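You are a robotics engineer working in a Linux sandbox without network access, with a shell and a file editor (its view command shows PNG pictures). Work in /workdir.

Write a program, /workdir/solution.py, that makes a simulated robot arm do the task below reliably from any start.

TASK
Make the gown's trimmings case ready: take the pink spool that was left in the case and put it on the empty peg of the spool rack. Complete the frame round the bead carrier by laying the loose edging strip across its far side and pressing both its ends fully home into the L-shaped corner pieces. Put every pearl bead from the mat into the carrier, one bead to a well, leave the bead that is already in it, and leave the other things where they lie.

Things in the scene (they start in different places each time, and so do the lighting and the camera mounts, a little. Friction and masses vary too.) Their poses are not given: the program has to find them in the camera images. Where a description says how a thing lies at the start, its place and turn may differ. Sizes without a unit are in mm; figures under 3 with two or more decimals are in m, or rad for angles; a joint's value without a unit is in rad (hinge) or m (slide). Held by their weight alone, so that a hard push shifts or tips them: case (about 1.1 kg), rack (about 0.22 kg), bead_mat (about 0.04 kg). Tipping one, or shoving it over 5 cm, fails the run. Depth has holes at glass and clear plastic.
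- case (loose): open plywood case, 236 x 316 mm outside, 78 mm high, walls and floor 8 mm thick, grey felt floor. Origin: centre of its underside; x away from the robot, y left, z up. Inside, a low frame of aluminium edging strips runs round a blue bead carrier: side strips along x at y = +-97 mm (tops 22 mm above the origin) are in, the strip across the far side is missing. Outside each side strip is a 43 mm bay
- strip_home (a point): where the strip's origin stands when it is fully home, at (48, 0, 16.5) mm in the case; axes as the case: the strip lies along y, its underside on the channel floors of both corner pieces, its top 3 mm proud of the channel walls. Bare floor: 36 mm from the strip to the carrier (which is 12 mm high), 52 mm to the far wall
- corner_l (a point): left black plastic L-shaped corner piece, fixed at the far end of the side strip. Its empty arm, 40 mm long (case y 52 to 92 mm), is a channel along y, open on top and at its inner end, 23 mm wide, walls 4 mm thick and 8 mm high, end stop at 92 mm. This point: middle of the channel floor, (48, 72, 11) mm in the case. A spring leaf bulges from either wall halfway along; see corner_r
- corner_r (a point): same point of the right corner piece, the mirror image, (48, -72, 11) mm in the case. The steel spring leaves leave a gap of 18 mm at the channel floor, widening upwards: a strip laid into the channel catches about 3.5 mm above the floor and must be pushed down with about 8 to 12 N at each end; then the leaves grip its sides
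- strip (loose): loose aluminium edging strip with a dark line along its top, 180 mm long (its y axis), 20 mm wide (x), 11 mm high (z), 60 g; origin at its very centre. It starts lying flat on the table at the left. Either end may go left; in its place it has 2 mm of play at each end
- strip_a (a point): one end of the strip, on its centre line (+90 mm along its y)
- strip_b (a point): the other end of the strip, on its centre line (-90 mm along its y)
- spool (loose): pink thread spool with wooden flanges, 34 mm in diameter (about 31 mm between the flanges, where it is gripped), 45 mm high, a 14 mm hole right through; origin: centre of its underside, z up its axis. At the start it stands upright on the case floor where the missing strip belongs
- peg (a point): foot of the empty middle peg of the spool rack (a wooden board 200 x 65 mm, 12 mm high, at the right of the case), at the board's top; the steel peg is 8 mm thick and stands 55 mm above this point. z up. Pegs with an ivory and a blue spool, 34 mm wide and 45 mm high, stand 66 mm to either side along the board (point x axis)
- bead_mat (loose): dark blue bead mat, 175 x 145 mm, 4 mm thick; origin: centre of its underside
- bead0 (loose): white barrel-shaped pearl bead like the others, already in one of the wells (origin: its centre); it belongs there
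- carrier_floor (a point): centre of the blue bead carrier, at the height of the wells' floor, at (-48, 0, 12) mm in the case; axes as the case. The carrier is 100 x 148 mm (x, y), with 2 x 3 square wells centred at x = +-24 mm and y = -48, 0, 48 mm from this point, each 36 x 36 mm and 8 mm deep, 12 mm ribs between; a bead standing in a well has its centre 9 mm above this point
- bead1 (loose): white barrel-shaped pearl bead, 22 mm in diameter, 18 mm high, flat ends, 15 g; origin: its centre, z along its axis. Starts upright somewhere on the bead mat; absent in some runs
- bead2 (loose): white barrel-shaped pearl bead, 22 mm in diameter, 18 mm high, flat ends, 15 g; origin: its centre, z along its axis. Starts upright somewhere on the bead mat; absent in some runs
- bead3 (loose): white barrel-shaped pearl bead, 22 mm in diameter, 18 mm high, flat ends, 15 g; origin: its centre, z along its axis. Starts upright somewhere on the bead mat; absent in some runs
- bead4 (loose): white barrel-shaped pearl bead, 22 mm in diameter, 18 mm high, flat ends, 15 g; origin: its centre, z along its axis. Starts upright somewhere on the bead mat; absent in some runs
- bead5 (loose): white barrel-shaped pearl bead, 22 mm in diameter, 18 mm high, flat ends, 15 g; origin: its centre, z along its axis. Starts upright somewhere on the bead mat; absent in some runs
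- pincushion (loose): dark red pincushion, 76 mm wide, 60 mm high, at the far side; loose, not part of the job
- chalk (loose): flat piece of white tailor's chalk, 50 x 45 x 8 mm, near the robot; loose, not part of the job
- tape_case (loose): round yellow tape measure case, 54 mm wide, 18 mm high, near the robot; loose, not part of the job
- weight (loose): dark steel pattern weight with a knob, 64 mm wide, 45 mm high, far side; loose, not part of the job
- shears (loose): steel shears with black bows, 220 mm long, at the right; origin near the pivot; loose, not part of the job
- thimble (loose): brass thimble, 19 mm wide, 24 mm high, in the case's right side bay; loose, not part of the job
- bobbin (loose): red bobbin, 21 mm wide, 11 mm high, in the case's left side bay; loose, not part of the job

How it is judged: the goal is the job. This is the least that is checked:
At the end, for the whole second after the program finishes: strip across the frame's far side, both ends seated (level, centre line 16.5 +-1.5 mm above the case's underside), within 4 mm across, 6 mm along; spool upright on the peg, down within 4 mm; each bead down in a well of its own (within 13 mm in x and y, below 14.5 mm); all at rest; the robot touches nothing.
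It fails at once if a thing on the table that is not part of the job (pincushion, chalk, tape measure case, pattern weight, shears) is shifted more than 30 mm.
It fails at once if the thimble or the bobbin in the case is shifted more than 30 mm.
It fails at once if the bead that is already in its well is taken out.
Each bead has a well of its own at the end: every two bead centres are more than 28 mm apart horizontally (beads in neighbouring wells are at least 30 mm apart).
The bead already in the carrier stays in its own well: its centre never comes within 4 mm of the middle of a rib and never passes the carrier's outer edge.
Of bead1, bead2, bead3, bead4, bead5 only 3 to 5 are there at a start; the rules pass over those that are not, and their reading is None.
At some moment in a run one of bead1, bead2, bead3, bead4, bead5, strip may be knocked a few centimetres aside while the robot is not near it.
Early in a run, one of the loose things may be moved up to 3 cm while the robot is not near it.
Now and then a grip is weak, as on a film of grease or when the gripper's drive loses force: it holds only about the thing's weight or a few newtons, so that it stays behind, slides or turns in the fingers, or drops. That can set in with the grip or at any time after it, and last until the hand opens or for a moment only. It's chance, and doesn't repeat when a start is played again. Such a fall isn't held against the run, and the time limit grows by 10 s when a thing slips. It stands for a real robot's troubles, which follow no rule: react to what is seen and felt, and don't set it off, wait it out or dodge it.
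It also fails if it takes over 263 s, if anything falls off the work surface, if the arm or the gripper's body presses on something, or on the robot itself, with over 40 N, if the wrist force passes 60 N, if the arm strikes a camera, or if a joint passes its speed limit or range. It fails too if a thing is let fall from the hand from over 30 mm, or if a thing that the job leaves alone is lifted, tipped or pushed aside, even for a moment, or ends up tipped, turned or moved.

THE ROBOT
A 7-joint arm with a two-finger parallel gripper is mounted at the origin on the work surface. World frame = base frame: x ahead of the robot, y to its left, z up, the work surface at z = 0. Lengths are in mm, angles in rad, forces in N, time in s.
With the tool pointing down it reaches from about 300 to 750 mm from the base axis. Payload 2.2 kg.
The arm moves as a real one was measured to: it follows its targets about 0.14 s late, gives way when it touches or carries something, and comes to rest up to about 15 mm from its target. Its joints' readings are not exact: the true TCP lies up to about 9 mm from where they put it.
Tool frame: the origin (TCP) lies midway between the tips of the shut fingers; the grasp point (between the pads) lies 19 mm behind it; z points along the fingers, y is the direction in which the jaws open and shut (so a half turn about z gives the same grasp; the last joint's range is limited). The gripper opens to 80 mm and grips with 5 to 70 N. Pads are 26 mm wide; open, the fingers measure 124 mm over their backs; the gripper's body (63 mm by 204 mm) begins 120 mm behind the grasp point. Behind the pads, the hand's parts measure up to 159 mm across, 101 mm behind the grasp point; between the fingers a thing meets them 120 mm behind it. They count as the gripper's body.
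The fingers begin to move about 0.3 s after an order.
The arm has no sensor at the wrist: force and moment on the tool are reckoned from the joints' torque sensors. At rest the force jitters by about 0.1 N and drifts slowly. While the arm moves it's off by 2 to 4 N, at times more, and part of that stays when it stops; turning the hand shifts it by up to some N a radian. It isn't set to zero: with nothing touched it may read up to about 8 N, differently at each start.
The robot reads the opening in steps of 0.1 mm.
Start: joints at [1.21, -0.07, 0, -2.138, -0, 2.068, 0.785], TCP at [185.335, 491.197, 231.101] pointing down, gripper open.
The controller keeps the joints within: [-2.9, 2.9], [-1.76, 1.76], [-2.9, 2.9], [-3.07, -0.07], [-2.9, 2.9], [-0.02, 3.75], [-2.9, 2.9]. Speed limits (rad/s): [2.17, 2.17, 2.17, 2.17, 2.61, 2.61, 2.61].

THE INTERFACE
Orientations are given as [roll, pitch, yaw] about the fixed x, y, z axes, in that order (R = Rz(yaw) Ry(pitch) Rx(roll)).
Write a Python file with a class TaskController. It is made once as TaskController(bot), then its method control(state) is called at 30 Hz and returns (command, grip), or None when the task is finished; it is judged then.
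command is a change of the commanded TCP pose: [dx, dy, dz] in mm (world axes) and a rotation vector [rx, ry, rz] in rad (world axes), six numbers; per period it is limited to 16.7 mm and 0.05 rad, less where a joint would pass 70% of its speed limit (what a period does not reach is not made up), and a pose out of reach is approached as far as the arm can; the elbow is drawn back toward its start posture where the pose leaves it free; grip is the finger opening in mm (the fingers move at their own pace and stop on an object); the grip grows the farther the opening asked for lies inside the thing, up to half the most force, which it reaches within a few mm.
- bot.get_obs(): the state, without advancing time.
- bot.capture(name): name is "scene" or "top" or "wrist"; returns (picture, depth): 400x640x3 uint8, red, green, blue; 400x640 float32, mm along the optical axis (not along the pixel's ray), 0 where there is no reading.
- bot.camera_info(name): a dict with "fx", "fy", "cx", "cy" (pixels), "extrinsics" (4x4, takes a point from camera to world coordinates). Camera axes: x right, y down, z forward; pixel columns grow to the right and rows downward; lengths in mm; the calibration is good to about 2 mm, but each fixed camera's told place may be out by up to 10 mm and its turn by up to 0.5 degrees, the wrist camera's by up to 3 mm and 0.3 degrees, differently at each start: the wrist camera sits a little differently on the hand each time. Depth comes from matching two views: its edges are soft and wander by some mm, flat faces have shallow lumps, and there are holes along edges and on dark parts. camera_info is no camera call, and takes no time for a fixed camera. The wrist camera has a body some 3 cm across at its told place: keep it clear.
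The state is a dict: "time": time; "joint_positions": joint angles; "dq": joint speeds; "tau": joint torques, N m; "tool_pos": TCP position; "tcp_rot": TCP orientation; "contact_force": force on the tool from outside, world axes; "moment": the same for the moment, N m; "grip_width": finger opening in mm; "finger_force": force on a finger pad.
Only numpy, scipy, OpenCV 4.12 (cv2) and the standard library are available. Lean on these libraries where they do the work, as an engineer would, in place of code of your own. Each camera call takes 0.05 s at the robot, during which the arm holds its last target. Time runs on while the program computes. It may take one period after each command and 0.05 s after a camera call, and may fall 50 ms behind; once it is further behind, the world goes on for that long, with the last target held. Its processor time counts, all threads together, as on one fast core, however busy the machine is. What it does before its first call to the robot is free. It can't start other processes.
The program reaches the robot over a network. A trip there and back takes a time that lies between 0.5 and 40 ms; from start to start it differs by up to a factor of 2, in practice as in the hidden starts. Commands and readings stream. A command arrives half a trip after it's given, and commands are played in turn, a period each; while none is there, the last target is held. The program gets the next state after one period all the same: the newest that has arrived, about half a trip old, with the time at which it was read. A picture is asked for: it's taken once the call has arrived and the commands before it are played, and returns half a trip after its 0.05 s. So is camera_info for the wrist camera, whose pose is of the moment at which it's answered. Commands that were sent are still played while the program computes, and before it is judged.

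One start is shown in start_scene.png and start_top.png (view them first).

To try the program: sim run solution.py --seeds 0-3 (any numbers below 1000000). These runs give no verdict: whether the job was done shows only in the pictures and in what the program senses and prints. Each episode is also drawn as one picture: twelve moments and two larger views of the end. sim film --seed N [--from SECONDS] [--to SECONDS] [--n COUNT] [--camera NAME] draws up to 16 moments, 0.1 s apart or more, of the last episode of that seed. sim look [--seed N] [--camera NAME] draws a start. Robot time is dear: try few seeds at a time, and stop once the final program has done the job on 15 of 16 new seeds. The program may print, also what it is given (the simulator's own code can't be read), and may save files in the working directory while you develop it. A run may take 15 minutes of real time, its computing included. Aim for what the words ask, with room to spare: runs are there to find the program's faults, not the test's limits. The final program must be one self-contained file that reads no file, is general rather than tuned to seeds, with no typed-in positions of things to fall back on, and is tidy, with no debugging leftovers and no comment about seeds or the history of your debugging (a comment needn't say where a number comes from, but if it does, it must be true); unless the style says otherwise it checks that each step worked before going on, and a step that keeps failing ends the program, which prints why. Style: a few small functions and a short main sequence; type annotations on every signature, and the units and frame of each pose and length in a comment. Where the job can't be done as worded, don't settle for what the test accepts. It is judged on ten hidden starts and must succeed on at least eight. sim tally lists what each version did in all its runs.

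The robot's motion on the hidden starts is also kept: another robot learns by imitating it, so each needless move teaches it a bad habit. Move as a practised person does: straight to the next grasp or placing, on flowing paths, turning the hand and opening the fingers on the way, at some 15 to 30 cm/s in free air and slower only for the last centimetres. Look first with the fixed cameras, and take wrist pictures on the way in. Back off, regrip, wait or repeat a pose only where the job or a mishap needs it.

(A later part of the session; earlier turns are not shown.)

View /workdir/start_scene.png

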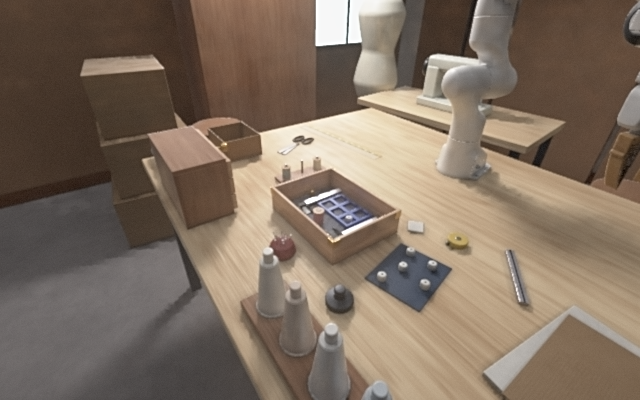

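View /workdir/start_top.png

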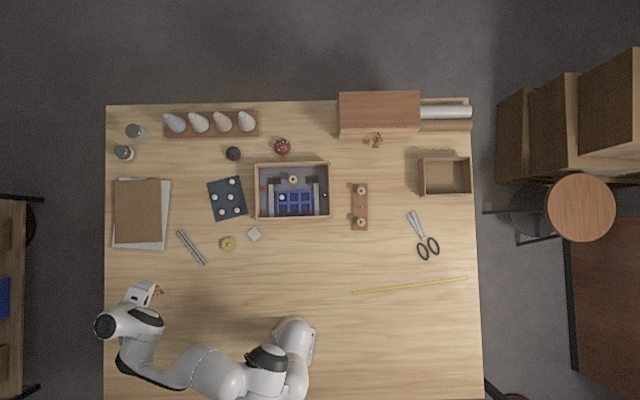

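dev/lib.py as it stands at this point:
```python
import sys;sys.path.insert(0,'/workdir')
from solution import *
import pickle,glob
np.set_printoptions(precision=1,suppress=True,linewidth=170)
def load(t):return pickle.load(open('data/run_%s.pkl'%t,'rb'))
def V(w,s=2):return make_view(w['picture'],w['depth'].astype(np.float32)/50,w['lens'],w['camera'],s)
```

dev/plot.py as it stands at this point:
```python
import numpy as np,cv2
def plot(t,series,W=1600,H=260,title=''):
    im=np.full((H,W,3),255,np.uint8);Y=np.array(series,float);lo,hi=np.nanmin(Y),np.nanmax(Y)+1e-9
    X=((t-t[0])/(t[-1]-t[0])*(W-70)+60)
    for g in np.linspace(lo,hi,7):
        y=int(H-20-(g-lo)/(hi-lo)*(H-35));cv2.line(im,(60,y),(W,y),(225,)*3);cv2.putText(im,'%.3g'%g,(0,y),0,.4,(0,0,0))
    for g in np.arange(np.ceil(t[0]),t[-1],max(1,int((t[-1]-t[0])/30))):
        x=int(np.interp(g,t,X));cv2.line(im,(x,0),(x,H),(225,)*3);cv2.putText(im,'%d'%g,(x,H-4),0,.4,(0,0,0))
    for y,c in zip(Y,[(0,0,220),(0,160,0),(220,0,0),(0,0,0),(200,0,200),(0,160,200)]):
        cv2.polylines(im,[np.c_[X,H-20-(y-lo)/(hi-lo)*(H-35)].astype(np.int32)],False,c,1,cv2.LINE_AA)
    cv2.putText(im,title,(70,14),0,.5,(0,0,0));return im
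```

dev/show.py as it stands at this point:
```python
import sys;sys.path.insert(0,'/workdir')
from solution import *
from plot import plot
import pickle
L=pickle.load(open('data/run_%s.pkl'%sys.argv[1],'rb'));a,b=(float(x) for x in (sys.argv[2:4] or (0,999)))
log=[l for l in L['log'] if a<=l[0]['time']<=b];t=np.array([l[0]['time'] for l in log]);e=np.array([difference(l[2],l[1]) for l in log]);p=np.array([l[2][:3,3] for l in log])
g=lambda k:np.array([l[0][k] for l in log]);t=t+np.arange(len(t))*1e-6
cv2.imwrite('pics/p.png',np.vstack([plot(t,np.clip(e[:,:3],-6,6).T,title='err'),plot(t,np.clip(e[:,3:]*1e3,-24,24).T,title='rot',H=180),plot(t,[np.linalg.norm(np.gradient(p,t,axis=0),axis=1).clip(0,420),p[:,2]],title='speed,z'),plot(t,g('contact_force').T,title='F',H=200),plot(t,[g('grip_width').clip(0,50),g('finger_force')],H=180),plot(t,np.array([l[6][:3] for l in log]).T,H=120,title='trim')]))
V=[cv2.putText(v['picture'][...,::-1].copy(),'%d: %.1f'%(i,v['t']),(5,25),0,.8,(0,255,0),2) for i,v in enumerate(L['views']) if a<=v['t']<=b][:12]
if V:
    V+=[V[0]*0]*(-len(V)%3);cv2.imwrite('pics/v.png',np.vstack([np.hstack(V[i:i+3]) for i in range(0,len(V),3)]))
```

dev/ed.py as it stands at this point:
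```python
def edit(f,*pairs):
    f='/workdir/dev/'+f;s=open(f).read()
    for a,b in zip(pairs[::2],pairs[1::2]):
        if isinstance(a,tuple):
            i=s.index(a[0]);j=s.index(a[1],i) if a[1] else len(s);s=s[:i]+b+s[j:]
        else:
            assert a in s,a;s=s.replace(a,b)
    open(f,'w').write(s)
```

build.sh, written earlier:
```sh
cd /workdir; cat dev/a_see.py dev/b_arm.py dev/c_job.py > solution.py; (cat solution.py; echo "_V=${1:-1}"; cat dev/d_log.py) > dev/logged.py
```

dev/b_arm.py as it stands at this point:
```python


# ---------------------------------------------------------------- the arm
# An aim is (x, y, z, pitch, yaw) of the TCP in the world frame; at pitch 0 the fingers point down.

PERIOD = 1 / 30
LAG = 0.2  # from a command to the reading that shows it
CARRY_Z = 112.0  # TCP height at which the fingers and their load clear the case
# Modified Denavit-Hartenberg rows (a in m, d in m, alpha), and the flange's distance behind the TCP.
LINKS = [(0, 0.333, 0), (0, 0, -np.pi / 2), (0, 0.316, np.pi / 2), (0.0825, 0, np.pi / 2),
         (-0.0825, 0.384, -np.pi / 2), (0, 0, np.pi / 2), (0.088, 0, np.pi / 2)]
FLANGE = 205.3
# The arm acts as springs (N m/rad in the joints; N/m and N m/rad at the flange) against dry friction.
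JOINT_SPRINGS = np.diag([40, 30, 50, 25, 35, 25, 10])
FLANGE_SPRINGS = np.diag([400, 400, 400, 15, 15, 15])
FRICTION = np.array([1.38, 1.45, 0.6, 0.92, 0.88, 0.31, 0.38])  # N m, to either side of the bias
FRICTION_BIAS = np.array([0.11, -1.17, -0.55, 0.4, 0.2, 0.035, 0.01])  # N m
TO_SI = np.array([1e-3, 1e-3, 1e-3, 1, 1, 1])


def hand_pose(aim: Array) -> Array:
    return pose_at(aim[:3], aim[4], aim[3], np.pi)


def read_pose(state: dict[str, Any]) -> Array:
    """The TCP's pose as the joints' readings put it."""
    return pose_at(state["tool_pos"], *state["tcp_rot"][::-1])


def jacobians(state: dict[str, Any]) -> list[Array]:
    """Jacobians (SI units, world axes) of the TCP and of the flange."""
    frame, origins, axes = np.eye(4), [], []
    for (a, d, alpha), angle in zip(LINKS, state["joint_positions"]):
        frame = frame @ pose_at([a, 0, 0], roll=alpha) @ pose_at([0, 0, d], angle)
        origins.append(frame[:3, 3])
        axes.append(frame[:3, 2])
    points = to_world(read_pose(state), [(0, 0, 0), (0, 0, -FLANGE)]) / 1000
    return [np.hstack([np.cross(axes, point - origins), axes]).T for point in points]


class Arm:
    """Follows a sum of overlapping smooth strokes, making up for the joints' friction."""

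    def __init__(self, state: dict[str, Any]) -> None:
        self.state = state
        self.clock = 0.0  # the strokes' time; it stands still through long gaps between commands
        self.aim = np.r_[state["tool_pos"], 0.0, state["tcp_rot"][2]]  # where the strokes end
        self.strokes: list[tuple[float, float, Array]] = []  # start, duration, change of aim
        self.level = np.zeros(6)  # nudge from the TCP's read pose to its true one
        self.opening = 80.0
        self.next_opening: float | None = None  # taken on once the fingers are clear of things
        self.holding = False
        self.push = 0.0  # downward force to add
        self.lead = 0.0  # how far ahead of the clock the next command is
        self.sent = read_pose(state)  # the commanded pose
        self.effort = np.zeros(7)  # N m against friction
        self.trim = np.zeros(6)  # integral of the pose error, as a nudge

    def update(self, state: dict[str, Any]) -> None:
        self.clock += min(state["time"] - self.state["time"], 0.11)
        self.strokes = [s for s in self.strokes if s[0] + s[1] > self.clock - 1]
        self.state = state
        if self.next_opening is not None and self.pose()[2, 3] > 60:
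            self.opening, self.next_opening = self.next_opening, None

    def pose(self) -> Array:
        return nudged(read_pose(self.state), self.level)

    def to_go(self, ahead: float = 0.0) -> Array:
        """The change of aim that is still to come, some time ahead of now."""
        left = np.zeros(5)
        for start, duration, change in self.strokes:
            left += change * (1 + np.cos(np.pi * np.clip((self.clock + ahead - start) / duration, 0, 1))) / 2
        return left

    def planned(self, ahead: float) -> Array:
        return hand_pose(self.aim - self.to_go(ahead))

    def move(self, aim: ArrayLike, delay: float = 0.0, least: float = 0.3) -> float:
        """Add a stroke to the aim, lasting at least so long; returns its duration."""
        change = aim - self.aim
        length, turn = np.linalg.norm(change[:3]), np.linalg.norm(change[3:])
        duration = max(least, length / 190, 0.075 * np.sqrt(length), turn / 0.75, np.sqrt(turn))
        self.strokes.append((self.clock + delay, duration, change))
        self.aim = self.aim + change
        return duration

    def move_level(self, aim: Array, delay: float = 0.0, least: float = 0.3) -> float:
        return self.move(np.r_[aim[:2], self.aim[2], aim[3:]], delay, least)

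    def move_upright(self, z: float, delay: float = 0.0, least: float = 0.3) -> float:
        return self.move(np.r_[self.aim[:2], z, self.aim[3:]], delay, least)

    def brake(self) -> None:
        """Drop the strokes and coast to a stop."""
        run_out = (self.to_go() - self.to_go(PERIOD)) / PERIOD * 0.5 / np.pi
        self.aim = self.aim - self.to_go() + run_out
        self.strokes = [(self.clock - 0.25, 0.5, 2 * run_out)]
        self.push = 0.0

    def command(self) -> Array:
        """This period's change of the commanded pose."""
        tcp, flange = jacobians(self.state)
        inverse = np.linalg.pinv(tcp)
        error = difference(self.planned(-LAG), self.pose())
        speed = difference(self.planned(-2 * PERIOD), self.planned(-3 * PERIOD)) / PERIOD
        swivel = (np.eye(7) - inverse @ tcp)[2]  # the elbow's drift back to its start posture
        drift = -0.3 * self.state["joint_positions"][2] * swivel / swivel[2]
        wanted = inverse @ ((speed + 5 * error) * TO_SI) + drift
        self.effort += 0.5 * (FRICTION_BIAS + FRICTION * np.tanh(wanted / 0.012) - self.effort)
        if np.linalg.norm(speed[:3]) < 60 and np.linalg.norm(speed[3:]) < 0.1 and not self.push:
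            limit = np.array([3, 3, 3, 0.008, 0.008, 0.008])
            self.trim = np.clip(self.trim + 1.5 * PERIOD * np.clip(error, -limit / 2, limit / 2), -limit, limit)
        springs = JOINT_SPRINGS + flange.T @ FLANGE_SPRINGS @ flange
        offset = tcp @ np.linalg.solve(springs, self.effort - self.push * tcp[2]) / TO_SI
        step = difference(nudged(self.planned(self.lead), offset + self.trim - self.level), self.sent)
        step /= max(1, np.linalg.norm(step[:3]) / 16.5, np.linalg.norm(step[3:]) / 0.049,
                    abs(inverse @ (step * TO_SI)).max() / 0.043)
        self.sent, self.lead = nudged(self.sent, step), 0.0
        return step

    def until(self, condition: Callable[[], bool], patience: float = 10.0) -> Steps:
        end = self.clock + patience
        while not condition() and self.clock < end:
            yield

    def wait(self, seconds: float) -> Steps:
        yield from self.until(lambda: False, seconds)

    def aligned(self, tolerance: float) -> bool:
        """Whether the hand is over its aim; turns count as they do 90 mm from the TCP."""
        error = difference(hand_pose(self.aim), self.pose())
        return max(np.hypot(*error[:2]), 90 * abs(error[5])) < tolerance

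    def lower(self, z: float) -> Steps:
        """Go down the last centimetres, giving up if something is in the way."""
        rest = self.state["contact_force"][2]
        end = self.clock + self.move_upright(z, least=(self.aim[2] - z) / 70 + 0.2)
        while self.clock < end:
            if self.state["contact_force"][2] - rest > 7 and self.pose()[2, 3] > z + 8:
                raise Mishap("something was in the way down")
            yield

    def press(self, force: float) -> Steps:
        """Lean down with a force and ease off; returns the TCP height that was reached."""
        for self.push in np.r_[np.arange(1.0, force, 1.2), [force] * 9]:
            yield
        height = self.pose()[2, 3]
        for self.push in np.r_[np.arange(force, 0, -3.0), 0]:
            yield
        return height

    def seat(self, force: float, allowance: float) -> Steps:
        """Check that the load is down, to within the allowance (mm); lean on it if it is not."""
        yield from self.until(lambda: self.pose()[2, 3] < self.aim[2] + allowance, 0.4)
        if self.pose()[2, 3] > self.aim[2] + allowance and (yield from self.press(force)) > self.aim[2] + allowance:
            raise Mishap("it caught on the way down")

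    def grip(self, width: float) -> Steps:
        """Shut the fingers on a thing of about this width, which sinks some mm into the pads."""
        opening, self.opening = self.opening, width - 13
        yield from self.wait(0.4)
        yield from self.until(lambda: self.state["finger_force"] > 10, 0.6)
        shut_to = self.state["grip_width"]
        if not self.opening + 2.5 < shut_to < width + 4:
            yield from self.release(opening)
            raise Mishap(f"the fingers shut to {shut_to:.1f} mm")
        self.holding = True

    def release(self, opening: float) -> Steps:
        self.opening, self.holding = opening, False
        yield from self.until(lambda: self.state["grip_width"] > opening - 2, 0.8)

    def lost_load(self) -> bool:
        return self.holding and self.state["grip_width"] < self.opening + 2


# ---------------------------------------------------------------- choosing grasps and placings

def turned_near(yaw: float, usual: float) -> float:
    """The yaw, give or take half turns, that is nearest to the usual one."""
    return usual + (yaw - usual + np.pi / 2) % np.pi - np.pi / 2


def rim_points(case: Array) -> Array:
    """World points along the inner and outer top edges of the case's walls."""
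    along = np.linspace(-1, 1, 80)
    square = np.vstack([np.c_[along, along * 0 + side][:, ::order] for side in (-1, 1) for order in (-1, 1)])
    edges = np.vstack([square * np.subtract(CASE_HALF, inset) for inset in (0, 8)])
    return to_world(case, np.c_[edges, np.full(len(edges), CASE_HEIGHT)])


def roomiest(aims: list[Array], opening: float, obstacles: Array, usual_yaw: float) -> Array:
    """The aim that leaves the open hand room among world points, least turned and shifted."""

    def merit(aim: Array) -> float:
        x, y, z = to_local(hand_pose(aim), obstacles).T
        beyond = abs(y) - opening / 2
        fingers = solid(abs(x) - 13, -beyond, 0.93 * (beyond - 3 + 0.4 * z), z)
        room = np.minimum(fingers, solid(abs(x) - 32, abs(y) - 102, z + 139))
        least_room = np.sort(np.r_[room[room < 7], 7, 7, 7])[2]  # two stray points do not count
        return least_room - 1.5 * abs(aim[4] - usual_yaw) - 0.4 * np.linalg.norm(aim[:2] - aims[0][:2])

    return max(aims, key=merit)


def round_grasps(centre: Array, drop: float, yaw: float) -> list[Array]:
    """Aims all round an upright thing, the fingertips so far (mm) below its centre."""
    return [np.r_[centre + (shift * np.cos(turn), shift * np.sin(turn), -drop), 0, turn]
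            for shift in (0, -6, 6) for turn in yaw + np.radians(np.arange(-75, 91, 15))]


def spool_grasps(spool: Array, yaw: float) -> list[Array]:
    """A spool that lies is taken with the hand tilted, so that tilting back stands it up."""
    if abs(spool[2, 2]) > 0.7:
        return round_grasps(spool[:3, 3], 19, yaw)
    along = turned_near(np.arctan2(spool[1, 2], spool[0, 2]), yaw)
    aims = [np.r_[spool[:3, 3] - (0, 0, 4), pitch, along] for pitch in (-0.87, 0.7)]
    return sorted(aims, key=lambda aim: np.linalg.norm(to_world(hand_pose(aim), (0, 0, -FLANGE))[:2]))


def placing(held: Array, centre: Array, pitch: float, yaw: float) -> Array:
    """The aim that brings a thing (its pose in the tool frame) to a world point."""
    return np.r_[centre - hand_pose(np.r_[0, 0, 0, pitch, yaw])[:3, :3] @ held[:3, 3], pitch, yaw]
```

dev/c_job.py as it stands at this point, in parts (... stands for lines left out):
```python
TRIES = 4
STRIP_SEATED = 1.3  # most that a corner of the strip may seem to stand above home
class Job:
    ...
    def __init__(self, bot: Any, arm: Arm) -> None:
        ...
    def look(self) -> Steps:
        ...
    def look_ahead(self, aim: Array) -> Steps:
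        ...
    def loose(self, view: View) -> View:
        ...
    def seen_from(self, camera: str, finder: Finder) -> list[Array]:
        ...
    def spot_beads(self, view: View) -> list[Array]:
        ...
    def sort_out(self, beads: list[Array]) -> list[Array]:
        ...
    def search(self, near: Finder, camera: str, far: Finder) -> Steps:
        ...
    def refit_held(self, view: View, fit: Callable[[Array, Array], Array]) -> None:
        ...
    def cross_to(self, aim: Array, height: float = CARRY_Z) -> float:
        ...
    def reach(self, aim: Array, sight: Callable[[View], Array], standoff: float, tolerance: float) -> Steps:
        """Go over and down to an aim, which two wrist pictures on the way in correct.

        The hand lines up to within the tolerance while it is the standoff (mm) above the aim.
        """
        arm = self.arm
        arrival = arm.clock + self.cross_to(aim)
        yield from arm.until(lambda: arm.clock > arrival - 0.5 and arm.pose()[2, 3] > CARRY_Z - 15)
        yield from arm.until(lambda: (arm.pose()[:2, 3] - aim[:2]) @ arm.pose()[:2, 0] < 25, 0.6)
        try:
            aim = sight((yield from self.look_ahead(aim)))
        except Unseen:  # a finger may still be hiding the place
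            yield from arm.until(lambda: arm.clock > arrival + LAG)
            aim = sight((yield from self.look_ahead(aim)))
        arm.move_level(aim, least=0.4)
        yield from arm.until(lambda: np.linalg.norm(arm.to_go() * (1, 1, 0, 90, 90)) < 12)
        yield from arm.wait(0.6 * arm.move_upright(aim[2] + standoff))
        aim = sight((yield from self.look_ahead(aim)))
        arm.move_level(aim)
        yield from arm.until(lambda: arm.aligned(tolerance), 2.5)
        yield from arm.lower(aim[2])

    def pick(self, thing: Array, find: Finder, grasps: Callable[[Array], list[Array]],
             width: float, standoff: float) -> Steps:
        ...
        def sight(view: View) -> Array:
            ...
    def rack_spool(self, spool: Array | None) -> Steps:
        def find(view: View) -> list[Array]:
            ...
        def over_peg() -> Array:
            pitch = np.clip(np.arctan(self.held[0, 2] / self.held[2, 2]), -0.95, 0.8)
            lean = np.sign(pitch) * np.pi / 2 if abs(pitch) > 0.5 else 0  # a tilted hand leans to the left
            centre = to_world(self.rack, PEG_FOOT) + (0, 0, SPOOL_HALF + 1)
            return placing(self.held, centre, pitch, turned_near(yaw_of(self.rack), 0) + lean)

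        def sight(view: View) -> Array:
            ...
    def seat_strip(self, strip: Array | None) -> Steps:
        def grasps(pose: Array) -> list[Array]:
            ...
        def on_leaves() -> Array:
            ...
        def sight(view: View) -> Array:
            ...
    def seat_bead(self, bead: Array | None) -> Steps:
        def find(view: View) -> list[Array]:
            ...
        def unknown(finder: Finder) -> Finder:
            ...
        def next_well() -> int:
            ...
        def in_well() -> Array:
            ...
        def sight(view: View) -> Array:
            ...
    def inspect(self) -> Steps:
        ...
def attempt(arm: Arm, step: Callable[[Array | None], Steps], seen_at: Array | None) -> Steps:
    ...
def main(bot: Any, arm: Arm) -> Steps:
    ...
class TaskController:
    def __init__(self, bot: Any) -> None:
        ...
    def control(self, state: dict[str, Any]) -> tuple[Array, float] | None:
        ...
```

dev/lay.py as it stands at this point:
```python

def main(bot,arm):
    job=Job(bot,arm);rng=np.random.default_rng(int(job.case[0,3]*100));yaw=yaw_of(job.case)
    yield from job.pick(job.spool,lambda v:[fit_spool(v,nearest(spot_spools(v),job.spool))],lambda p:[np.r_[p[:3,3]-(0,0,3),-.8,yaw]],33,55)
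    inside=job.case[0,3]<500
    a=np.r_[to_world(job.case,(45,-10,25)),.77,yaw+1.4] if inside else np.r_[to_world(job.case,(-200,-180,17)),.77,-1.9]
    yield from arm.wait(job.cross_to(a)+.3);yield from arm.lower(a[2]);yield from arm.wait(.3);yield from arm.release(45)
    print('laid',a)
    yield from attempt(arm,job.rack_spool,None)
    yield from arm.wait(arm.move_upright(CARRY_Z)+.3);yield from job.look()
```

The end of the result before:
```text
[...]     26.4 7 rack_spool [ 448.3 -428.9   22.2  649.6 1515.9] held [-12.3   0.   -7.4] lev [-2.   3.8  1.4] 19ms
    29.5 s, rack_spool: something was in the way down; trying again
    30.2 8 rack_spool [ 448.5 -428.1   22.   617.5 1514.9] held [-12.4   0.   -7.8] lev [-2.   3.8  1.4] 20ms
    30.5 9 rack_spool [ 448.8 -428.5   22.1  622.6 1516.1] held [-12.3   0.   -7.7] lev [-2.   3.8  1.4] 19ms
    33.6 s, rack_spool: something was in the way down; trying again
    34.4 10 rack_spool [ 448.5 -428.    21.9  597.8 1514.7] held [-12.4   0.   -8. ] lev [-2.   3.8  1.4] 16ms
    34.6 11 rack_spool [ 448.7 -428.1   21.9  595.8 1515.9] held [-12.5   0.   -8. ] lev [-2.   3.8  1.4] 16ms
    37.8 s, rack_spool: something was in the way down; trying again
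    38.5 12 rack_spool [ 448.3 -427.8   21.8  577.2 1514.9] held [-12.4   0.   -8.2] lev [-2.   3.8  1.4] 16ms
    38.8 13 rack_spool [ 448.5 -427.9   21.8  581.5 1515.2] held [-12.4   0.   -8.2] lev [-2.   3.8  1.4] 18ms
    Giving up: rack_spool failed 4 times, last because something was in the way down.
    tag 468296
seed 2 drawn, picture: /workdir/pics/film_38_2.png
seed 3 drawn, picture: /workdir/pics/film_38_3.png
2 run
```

```bash
cd /workdir; cat > dev/t6.py <<'E'
from lib import *
from plot import plot
rows=[]
for tag in sys.argv[1:]:
    log=load(tag)['log'][1:];t=np.array([l[0]['time'] for l in log]);q=np.array([l[0]['joint_positions'] for l in log]);e=np.array([difference(l[2],l[1]) for l in log])
    rows+=[plot(t,q[:,[0,2,3,4,5,6]].T,H=300,title='q1 r,q3 g,q4 b,q5 k,q6 m,q7 y'),plot(t,e[:,:3].T,H=200),plot(t,np.array([l[0]['contact_force'] for l in log]).T,H=130)]
cv2.imwrite('pics/p.png',np.vstack(rows))
E
python3 dev/t6.py 455731 468296; python3 dev/show.py 468296 >/dev/null; python3 dev/t6.py 455731 468296
```

View /workdir/pics/p.png

View /workdir/pics/film_38_3.png

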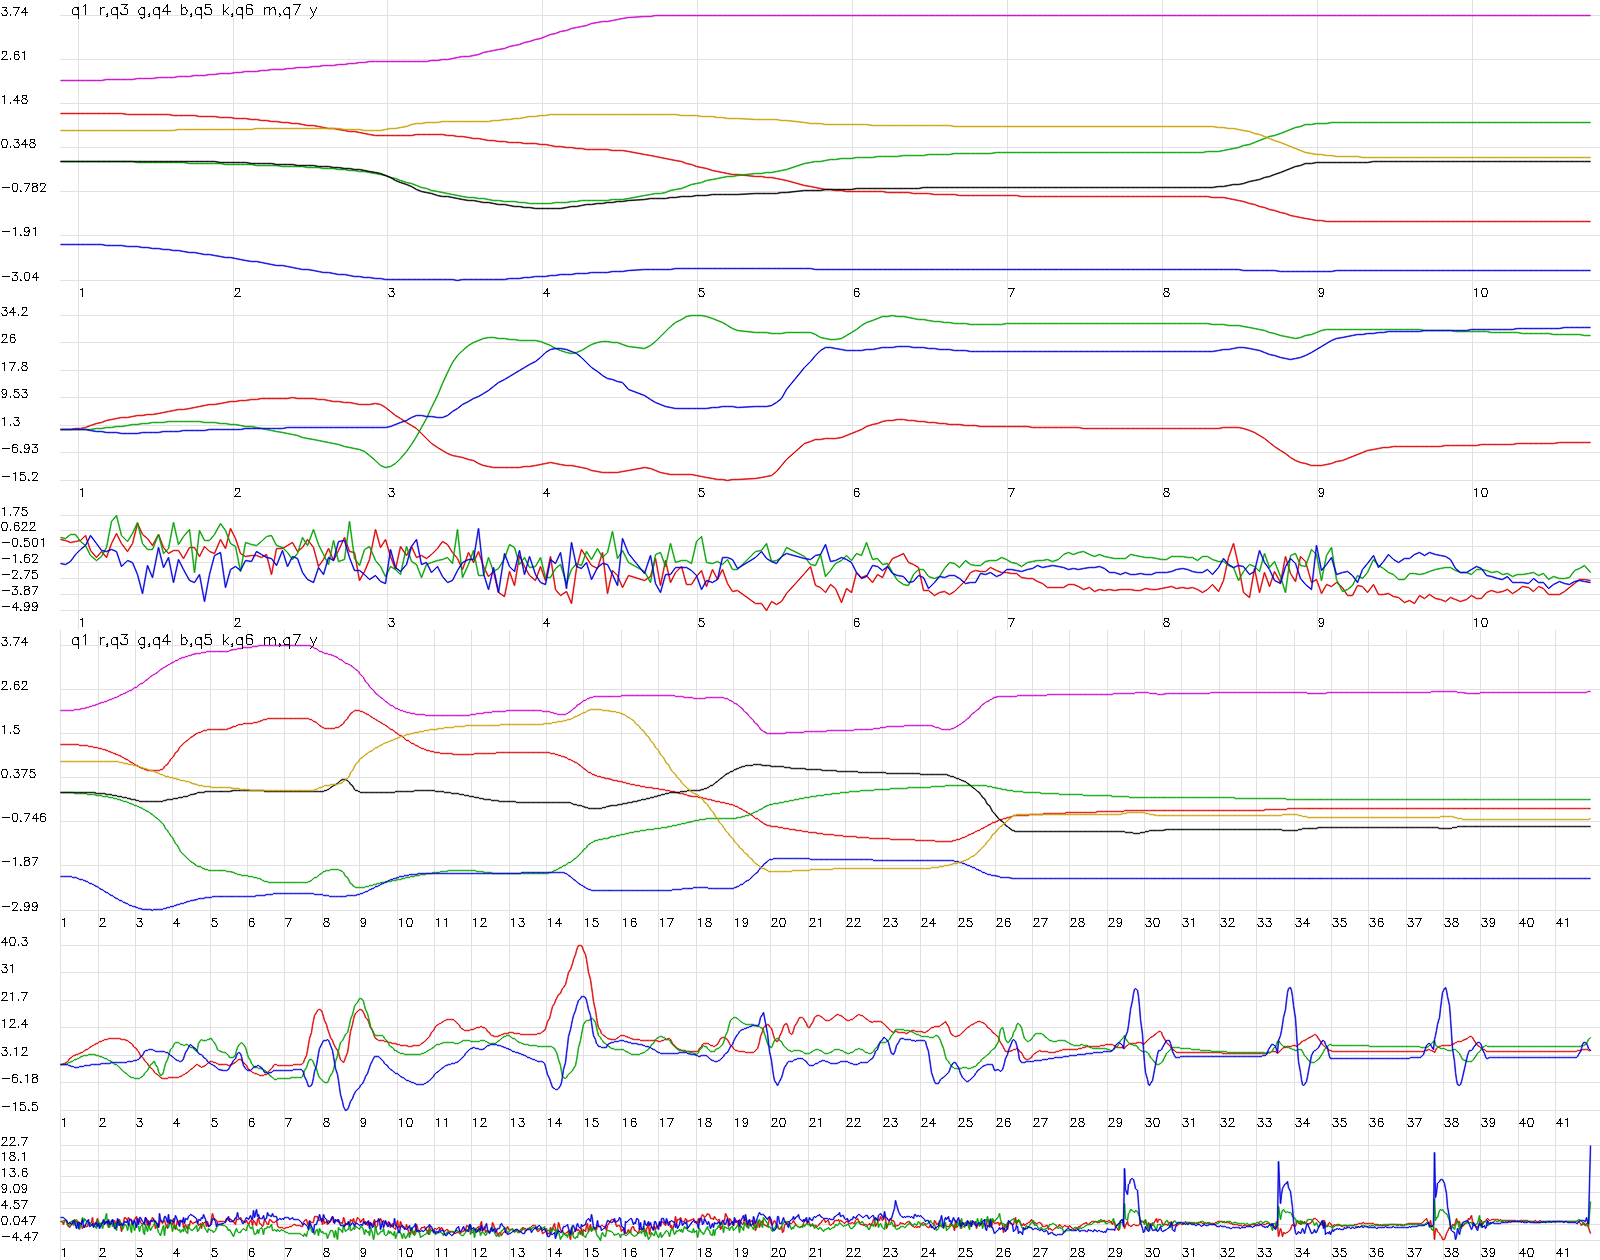

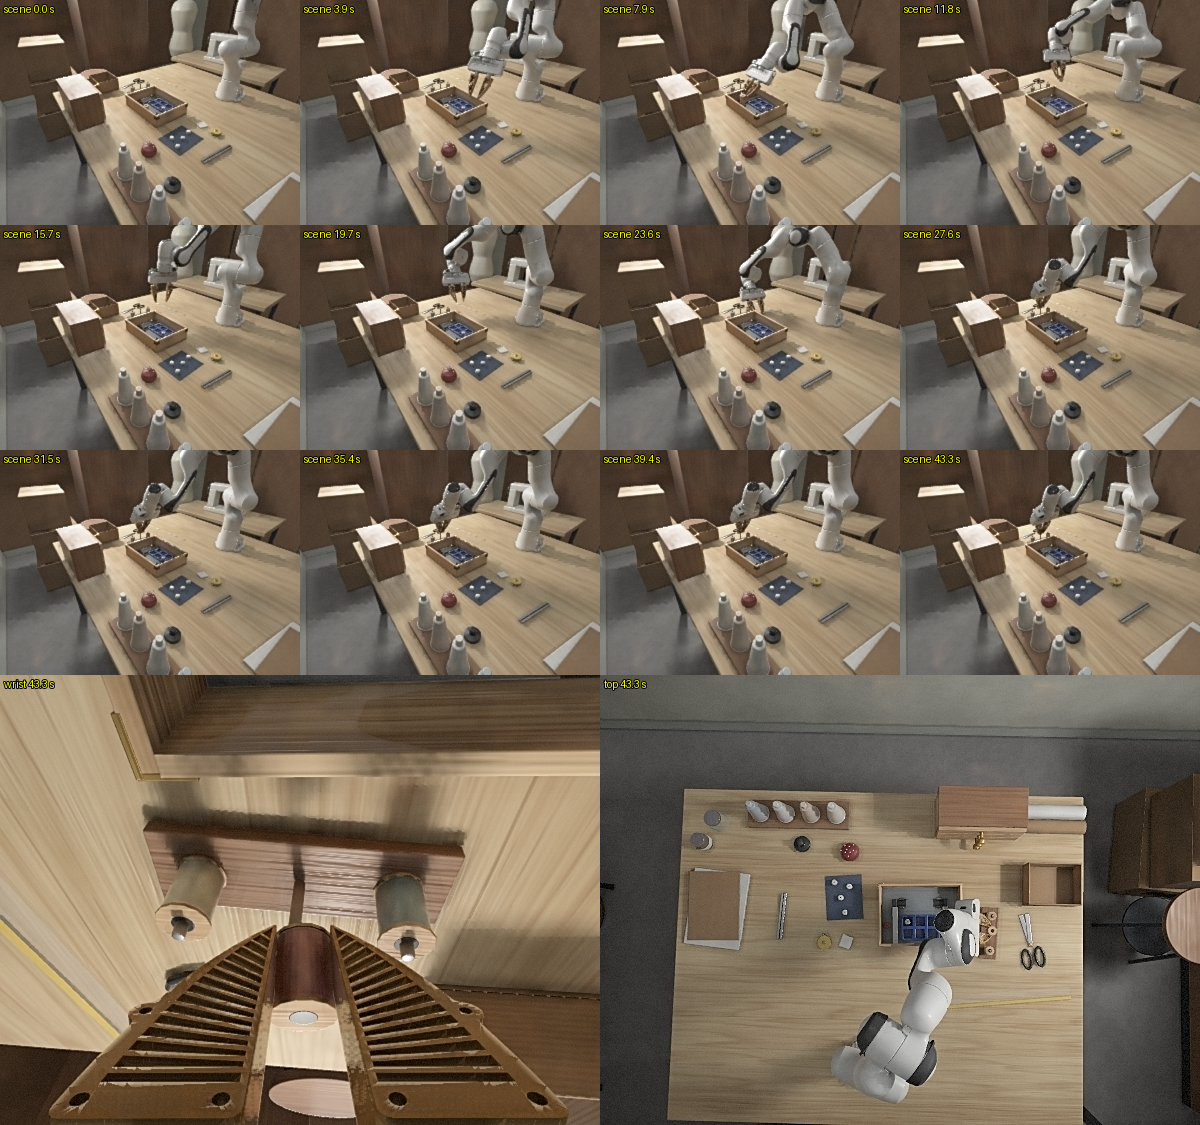

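```bash
cd /workdir/dev; python3 - <<'E'
from ed import edit
edit('b_arm.py',
('            limit = np.array([3','        springs ='),'''            unit = np.array([1, 1, 1, 0.003, 0.003, 0.003])
            most = 1.5 if self.to_go(-2 * LAG).any() else 10  # errors in a stroke's wake pass by themselves
            self.trim += 1.5 * PERIOD * np.clip(error, -most * unit, most * unit)
            self.trim = np.clip(self.trim, -15 * unit, 15 * unit)
''',
'def roomiest(','''def strain(aim: Array) -> float:
    """How far (mm) an aim puts the wrist from the middle of its reach."""
    return abs(np.linalg.norm(to_world(hand_pose(aim), (0, 0, -312))[:2]) - 570)


def roomiest(''',
'''    return sorted(aims, key=lambda aim: np.linalg.norm(to_world(hand_pose(aim), (0, 0, -FLANGE))[:2]))''',
'''    easier, harder = sorted(aims, key=strain)
    return [easier, harder] if strain(harder) < 170 else [easier]''')
edit('c_job.py',
('            lean = np.sign','\n        def sight'),'''            turns = (-np.pi / 2, np.pi / 2) if abs(pitch) > 0.5 else (0,)  # a tilted hand leans across the board
            centre = to_world(self.rack, PEG_FOOT) + (0, 0, SPOOL_HALF + 1)
            return min((placing(self.held, centre, pitch, yaw_of(self.rack) + turn) for turn in turns), key=strain)
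''',
'''tolerance), 2.5)
''','''tolerance), 3)
        if not arm.aligned(tolerance + 1.5):
            raise Mishap("the hand does not line up")
''')
edit('lay.py','-.8,yaw]','-.8,yaw+1.57]','job.case,(-200,-180,17)),.77,-1.9','job.case,(-170,-130,17)),.77,1.3')
E
cd ..; sh dev/build.sh; cat dev/logged.py dev/lay.py > dev/laytest.py; sim run dev/laytest.py --seeds 2;  sim run dev/laytest.py --seeds 4
```

```text
seed 2: ran (35.09 s, 0.85 s of it while the program computed)
  peaks (forces smoothed over 0.04 s; joint_speed as a share of its limit): {'wrist_N': 8.92, 'joint_speed': 0.71}
  printed:
    4.7 0 pick [ 504.5 -237.6   27.9 -800.  1415.3] held [0. 0. 0.] lev [1.3 8.5 1.3] 12ms
    5.2 1 pick [ 503.7 -237.4   27.7 -800.  1415.3] held [0. 0. 0.] lev [1.3 8.5 1.3] 16ms
       down 6.4 [ -0.9   2.2   5.   28.6   8.7 -17.5]
    laid [ 495.6 -254.4   25.     0.8    1.2]
    15.5 3 pick [ 490.  -253.6   19.   700.  1240.7] held [ 1.2  0.  -2. ] lev [-0.1  8.9  4.8] 12ms
    17.5 4 pick [ 491.4 -254.    18.9  700.  1236.3] held [ 1.2  0.  -2. ] lev [-0.1  8.9  4.8] 19ms
       down 19.2 [-2.3  0.6  0.9  5.2  3.4  0.1]
    24.1 5 rack_spool [  410.2  -509.5    35.1  -868.6 -1650.6] held [-4.1  0.  -5.5] lev [-0.8  8.6  1.7] 20ms
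    24.5 6 rack_spool [  409.4  -510.3    35.1  -867.3 -1661.8] held [-4.2  0.  -5.6] lev [-0.8  8.6  1.7] 16ms
    27.5 s, rack_spool: the hand does not line up; trying again
    27.5 7 rack_spool [  411.1  -510.     35.1  -870.7 -1651.5] held [-4.2  0.  -5.5] lev [-1.4  6.7  4.6] 16ms
    27.8 8 rack_spool [  411.4  -510.3    35.1  -866.1 -1637.9] held [-4.2  0.  -5.5] lev [-1.5  6.7  4.5] 16ms
       down 31.9 [-1.3  0.2  6.7 26.1  6.3 43.8]
    tag 455731
seed 2 drawn, picture: /workdir/pics/film_39_2.png
1 run
seed 4: ran (13.92 s, 0.68 s of it while the program computed)
  peaks (forces smoothed over 0.04 s; joint_speed as a share of its limit): {'wrist_N': 11.78, 'joint_speed': 0.65}
  printed:
    5.2 1 pick [ 659.7 -101.8   27.8 -800.  1381.6] held [0. 0. 0.] lev [-1.6  9.8  3.2] 12ms
    5.4 2 pick [ 659.9 -101.9   27.7 -800.  1381.6] held [0. 0. 0.] lev [-1.7  8.7  3.2] 16ms
       down 7.8 [ 0.2  0.8  7.6 -2.9 -1.7 -6. ]
    Giving up: something was in the way down.
    tag 442672
seed 4 drawn, picture: /workdir/pics/film_40_4.png
1 run
```

```bash
cd /workdir; python3 dev/show.py 455731 12 36; cp pics/p.png pics/p2.png; python3 dev/t6.py 455731; python3 -c "
import cv2,numpy as np
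cv2.imwrite('pics/p.png',np.vstack([cv2.imread('pics/p.png')[:500],cv2.imread('pics/p2.png')]))"
```

View /workdir/pics/p.png

View /workdir/pics/film_39_2.png

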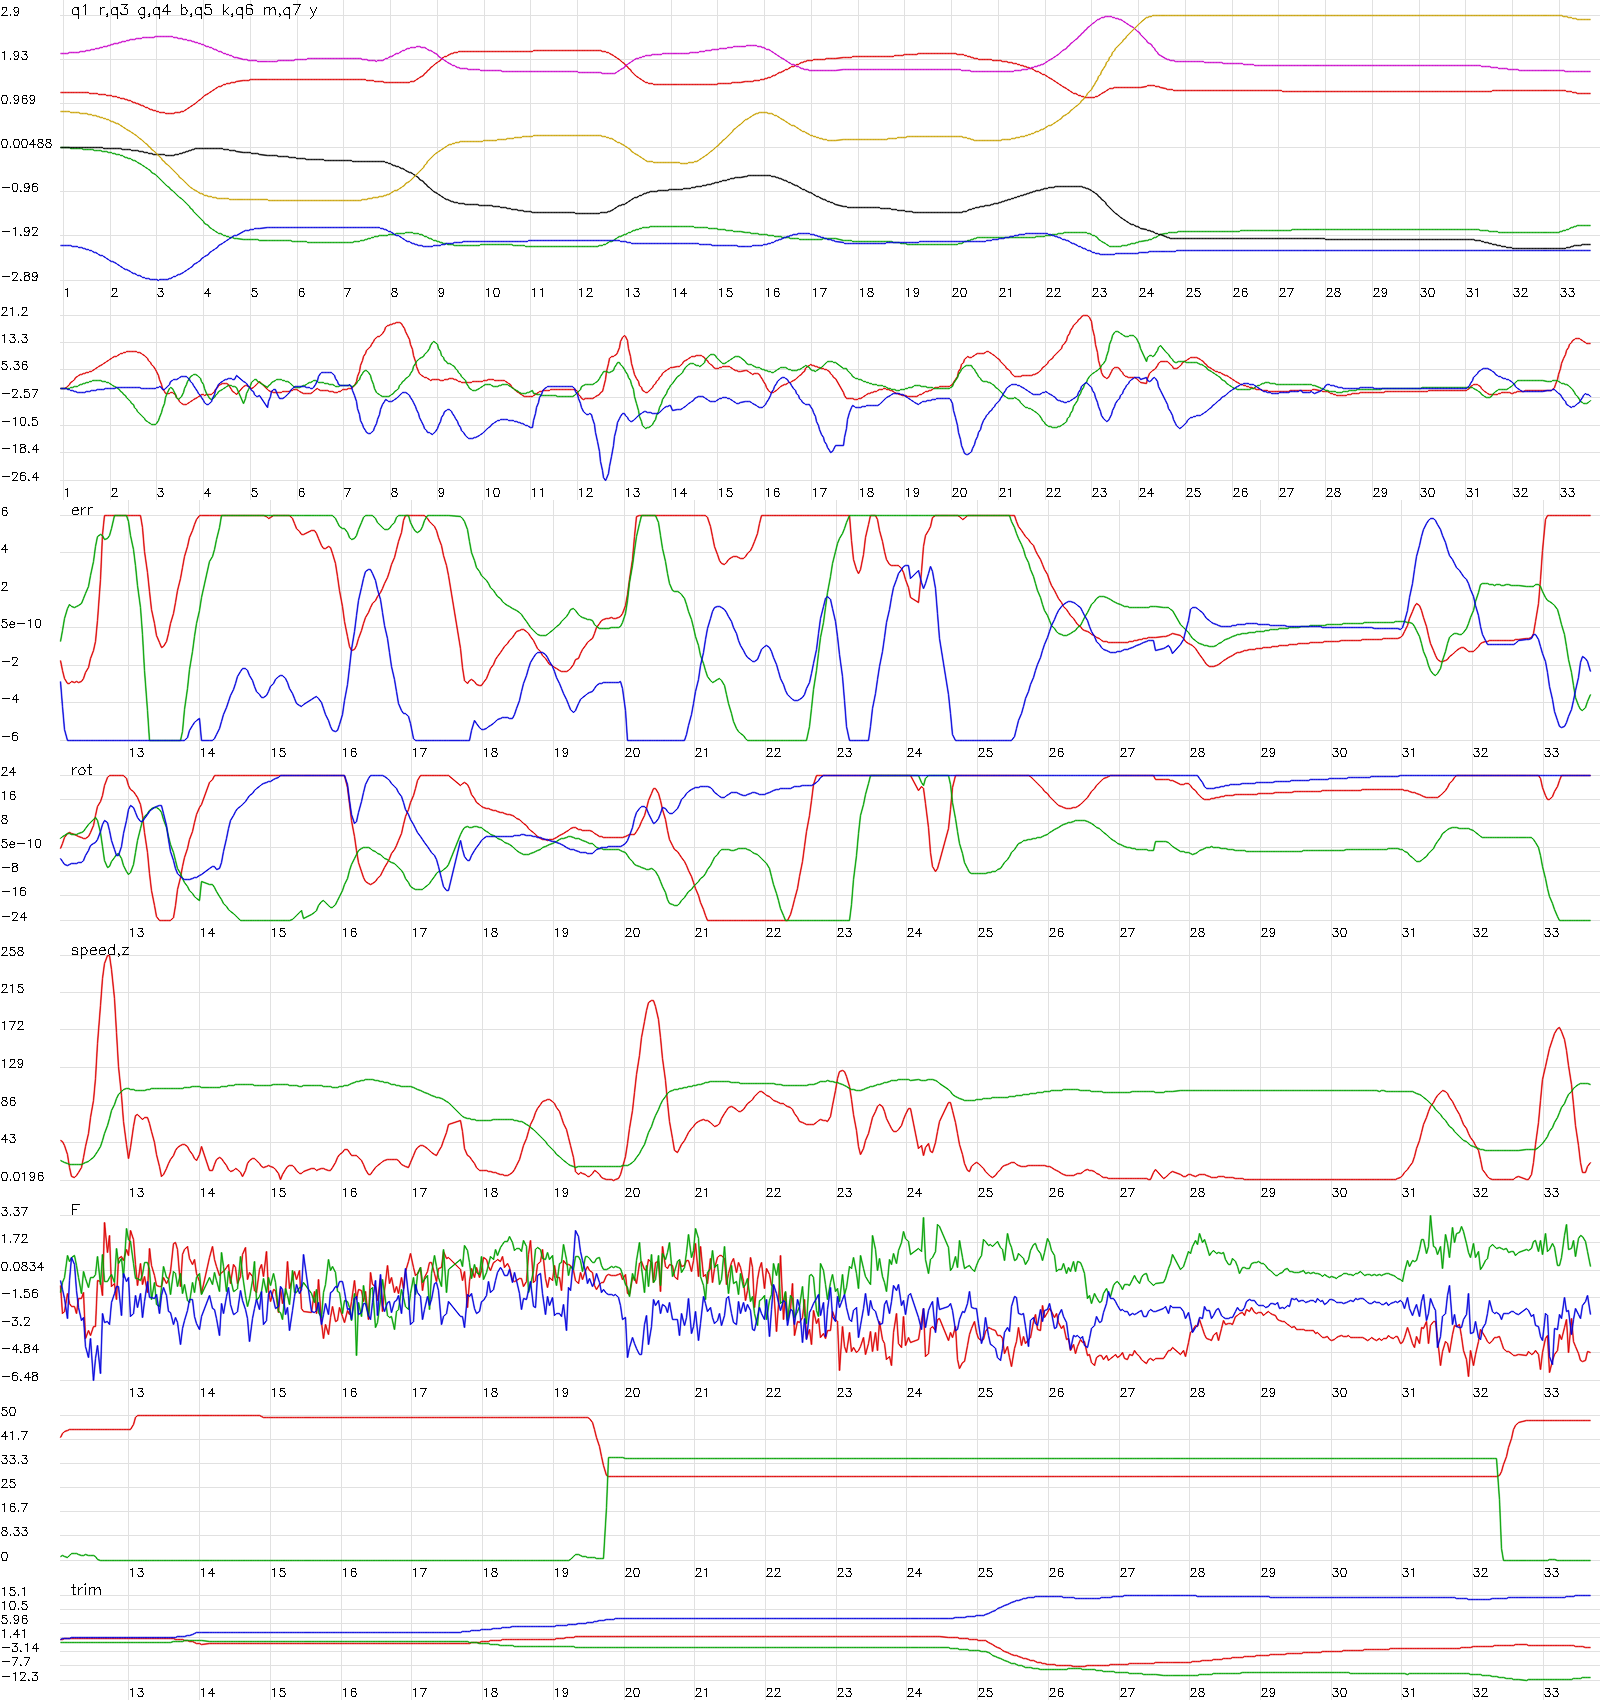

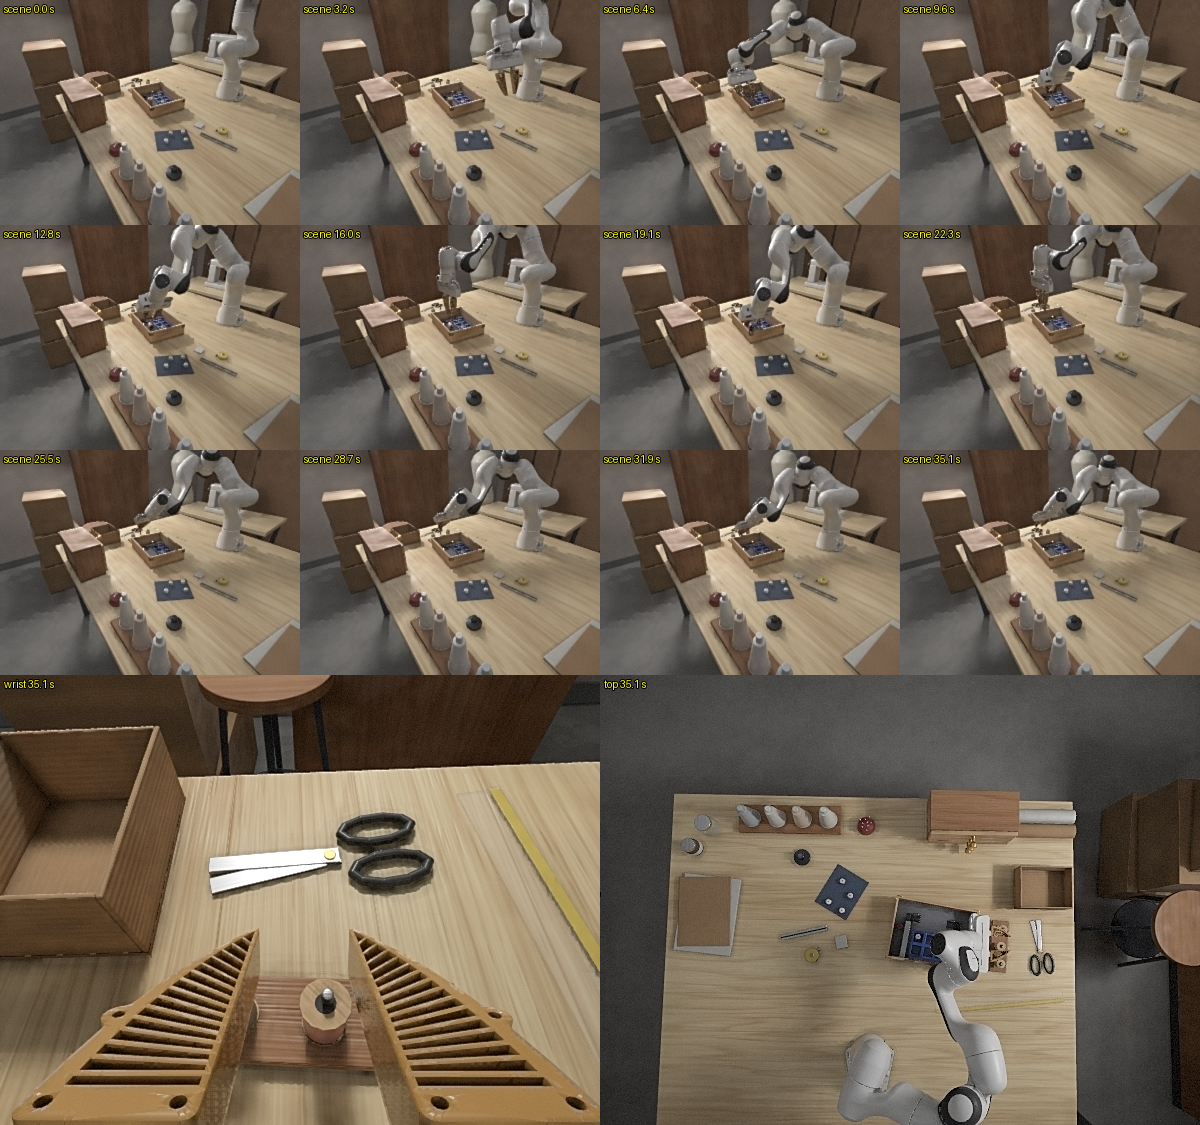

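```bash
cd /workdir; sh dev/build.sh 0; sim run dev/logged.py --seeds 6-13 | grep -v 'drawn'
```

```text
seed 6: ran (56.73 s, 1.17 s of it while the program computed)
  peaks (forces smoothed over 0.04 s; joint_speed as a share of its limit): {'wrist_N': 28.75, 'joint_speed': 0.52}
  printed:
       23.4 press 30: z 11.8 over aim -0.2 [ 0.3  0.   0.5  0.8 -0.7  0.5]
       strip ends [  0.5 -89.9  -0.2   0.1  90.1  -0.4] roll -0.0 rise -0.1
       strip ends [  2.2 -90.2  -0.3  -1.7  89.7  -0.3] roll -0.0 rise -0.3
    Done: spool on its peg, strip home, 5 beads in the carrier.
    tag 478224
seed 7: ran (50.49 s, 1.11 s of it while the program computed)
  peaks (forces smoothed over 0.04 s; joint_speed as a share of its limit): {'wrist_N': 32.33, 'joint_speed': 0.51}
  printed:
       23.6 press 30: z 11.5 over aim -0.6 [-0.1  0.4  0.   1.7  0.1  0. ]
       strip ends [ -0.8 -89.8  -0.1   0.1  90.2  -0.2] roll 0.0 rise -0.1
       strip ends [ -0.1 -89.8  -0.1  -0.8  90.2  -0.2] roll -0.0 rise -0.1
    Done: spool on its peg, strip home, 4 beads in the carrier.
    tag 436586
seed 8: ran (65.96 s, 1.07 s of it while the program computed)
  peaks (forces smoothed over 0.04 s; joint_speed as a share of its limit): {'wrist_N': 32.13, 'joint_speed': 0.5}
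  printed:
       23.9 press 30: z 12.1 over aim -0.4 [ 0.2 -0.   0.4  0.4 -0.6  1.1]
       strip ends [ -1.4 -89.8  -0.1   2.   90.2  -0.4] roll -0.1 rise -0.1
       strip ends [ -0.8 -90.2  -0.4  -1.1  89.8  -0.3] roll 0.1 rise -0.2
    Done: spool on its peg, strip home, 6 beads in the carrier.
    tag 474737
seed 9: ran (67.97 s, 1.27 s of it while the program computed)
  peaks (forces smoothed over 0.04 s; joint_speed as a share of its limit): {'wrist_N': 28.77, 'joint_speed': 0.52}
  printed:
       25.3 press 6: z 15.3 over aim -0.9 [ 0.9 -0.2 -0.8 -0.3 -2.6 -0.5]
       26.8 press 30: z 11.6 over aim 0.0 [ 0.7 -0.3  0.8 -0.2 -1.8 -0.6]
       strip ends [  1.6 -89.6  -0.1  -0.1  90.4  -0.3] roll -0.1 rise -0.1
       strip ends [ -0.1 -90.4  -0.3  -0.1  89.6  -0.2] roll -0.1 rise -0.1
    Done: spool on its peg, strip home, 6 beads in the carrier.
    tag 455771
seed 10: ran (65.2 s, 1.13 s of it while the program computed)
  peaks (forces smoothed over 0.04 s; joint_speed as a share of its limit): {'wrist_N': 31.11, 'joint_speed': 0.51}
  printed:
       22.8 press 30: z 11.9 over aim -0.3 [ 0.4  0.2  0.5  0.9 -1.2  1.2]
       strip ends [  0.5 -89.6  -0.2   0.7  90.4  -0.3] roll -0.0 rise -0.2
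       strip ends [ -0.2 -89.8  -0.2  -0.4  90.2  -0.4] roll -0.0 rise -0.2
    Done: spool on its peg, strip home, 6 beads in the carrier.
    tag 479982
seed 11: ran (47.58 s, 1.2 s of it while the program computed)
  peaks (forces smoothed over 0.04 s; joint_speed as a share of its limit): {'wrist_N': 31.78, 'joint_speed': 0.53}
  printed:
       21.4 press 30: z 11.2 over aim -0.2 [ 0.1 -0.4  0.4  0.6 -0.2  1.2]
       strip ends [  0.1 -89.9  -0.1  -0.4  90.1  -0.2] roll -0.0 rise -0.1
       strip ends [  0.3 -89.9  -0.3  -0.7  90.1  -0.2] roll 0.0 rise -0.2
    Done: spool on its peg, strip home, 4 beads in the carrier.
    tag 447653
seed 12: ran (43.11 s, 1.7 s of it while the program computed)
  peaks (forces smoothed over 0.04 s; joint_speed as a share of its limit): {'wrist_N': 28.81, 'joint_speed': 0.25}
  printed:
       24.4 press 30: z 4.8 over aim -7.6 [-0.6  0.2 -5.1  0.2  2.1  1.2]
       strip ends [ -1.4 -90.7   1.5  -0.2  89.3   1.5] roll 2.0 rise 3.5
    25.0 s, seat_strip: the strip is not seen fully home; trying again
       strip ends [ -1.2  89.4   1.8  -0.7 -90.6   1.7] roll -1.9 rise 3.7
       29.9 press 30: z 12.7 over aim 0.2 [ 1.2  0.1  1.4 -0.5 -2.9 -2.1]
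       strip ends [ -1.5 -90.1   1.5  -0.5  89.8   1.4] roll 2.0 rise 3.5
    30.6 s, seat_strip: the strip is not seen fully home; trying again
       strip ends [ -1.2  89.2   1.9  -0.9 -90.8   1.7] roll -1.9 rise 3.8
       35.5 press 30: z 12.2 over aim 0.2 [ 0.6 -0.4  1.5 -1.8 -1.2  3. ]
       strip ends [ -1.3 -90.4   1.5  -0.5  89.5   1.4] roll 2.0 rise 3.5
    36.1 s, seat_strip: the strip is not seen fully home; trying again
       strip ends [ -1.   89.2   1.8  -1.3 -90.8   1.6] roll -1.9 rise 3.7
       41.0 press 30: z 12.4 over aim 0.3 [ 0.9 -0.4  1.5 -1.7 -2.1  0.4]
       strip ends [ -1.3 -90.5   1.5  -0.7  89.5   1.4] roll 2.0 rise 3.5
    Giving up: seat_strip failed 4 times, last because the strip is not seen fully home.
    tag 460353
seed 13: ran (51.46 s, 1.07 s of it while the program computed)
  peaks (forces smoothed over 0.04 s; joint_speed as a share of its limit): {'wrist_N': 31.52, 'joint_speed': 0.51}
  printed:
       24.8 press 30: z 11.3 over aim -0.6 [ 0.2  0.7  0.3  0.7 -0.2  1.9]
       strip ends [  2.1 -89.8  -0.3  -2.3  90.1  -0.3] roll 0.0 rise -0.2
       strip ends [ -0.3 -89.8  -0.5   0.8  90.2  -0.4] roll -0.1 rise -0.4
    Done: spool on its peg, strip home, 4 beads in the carrier.
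    tag 477102
8 run
```

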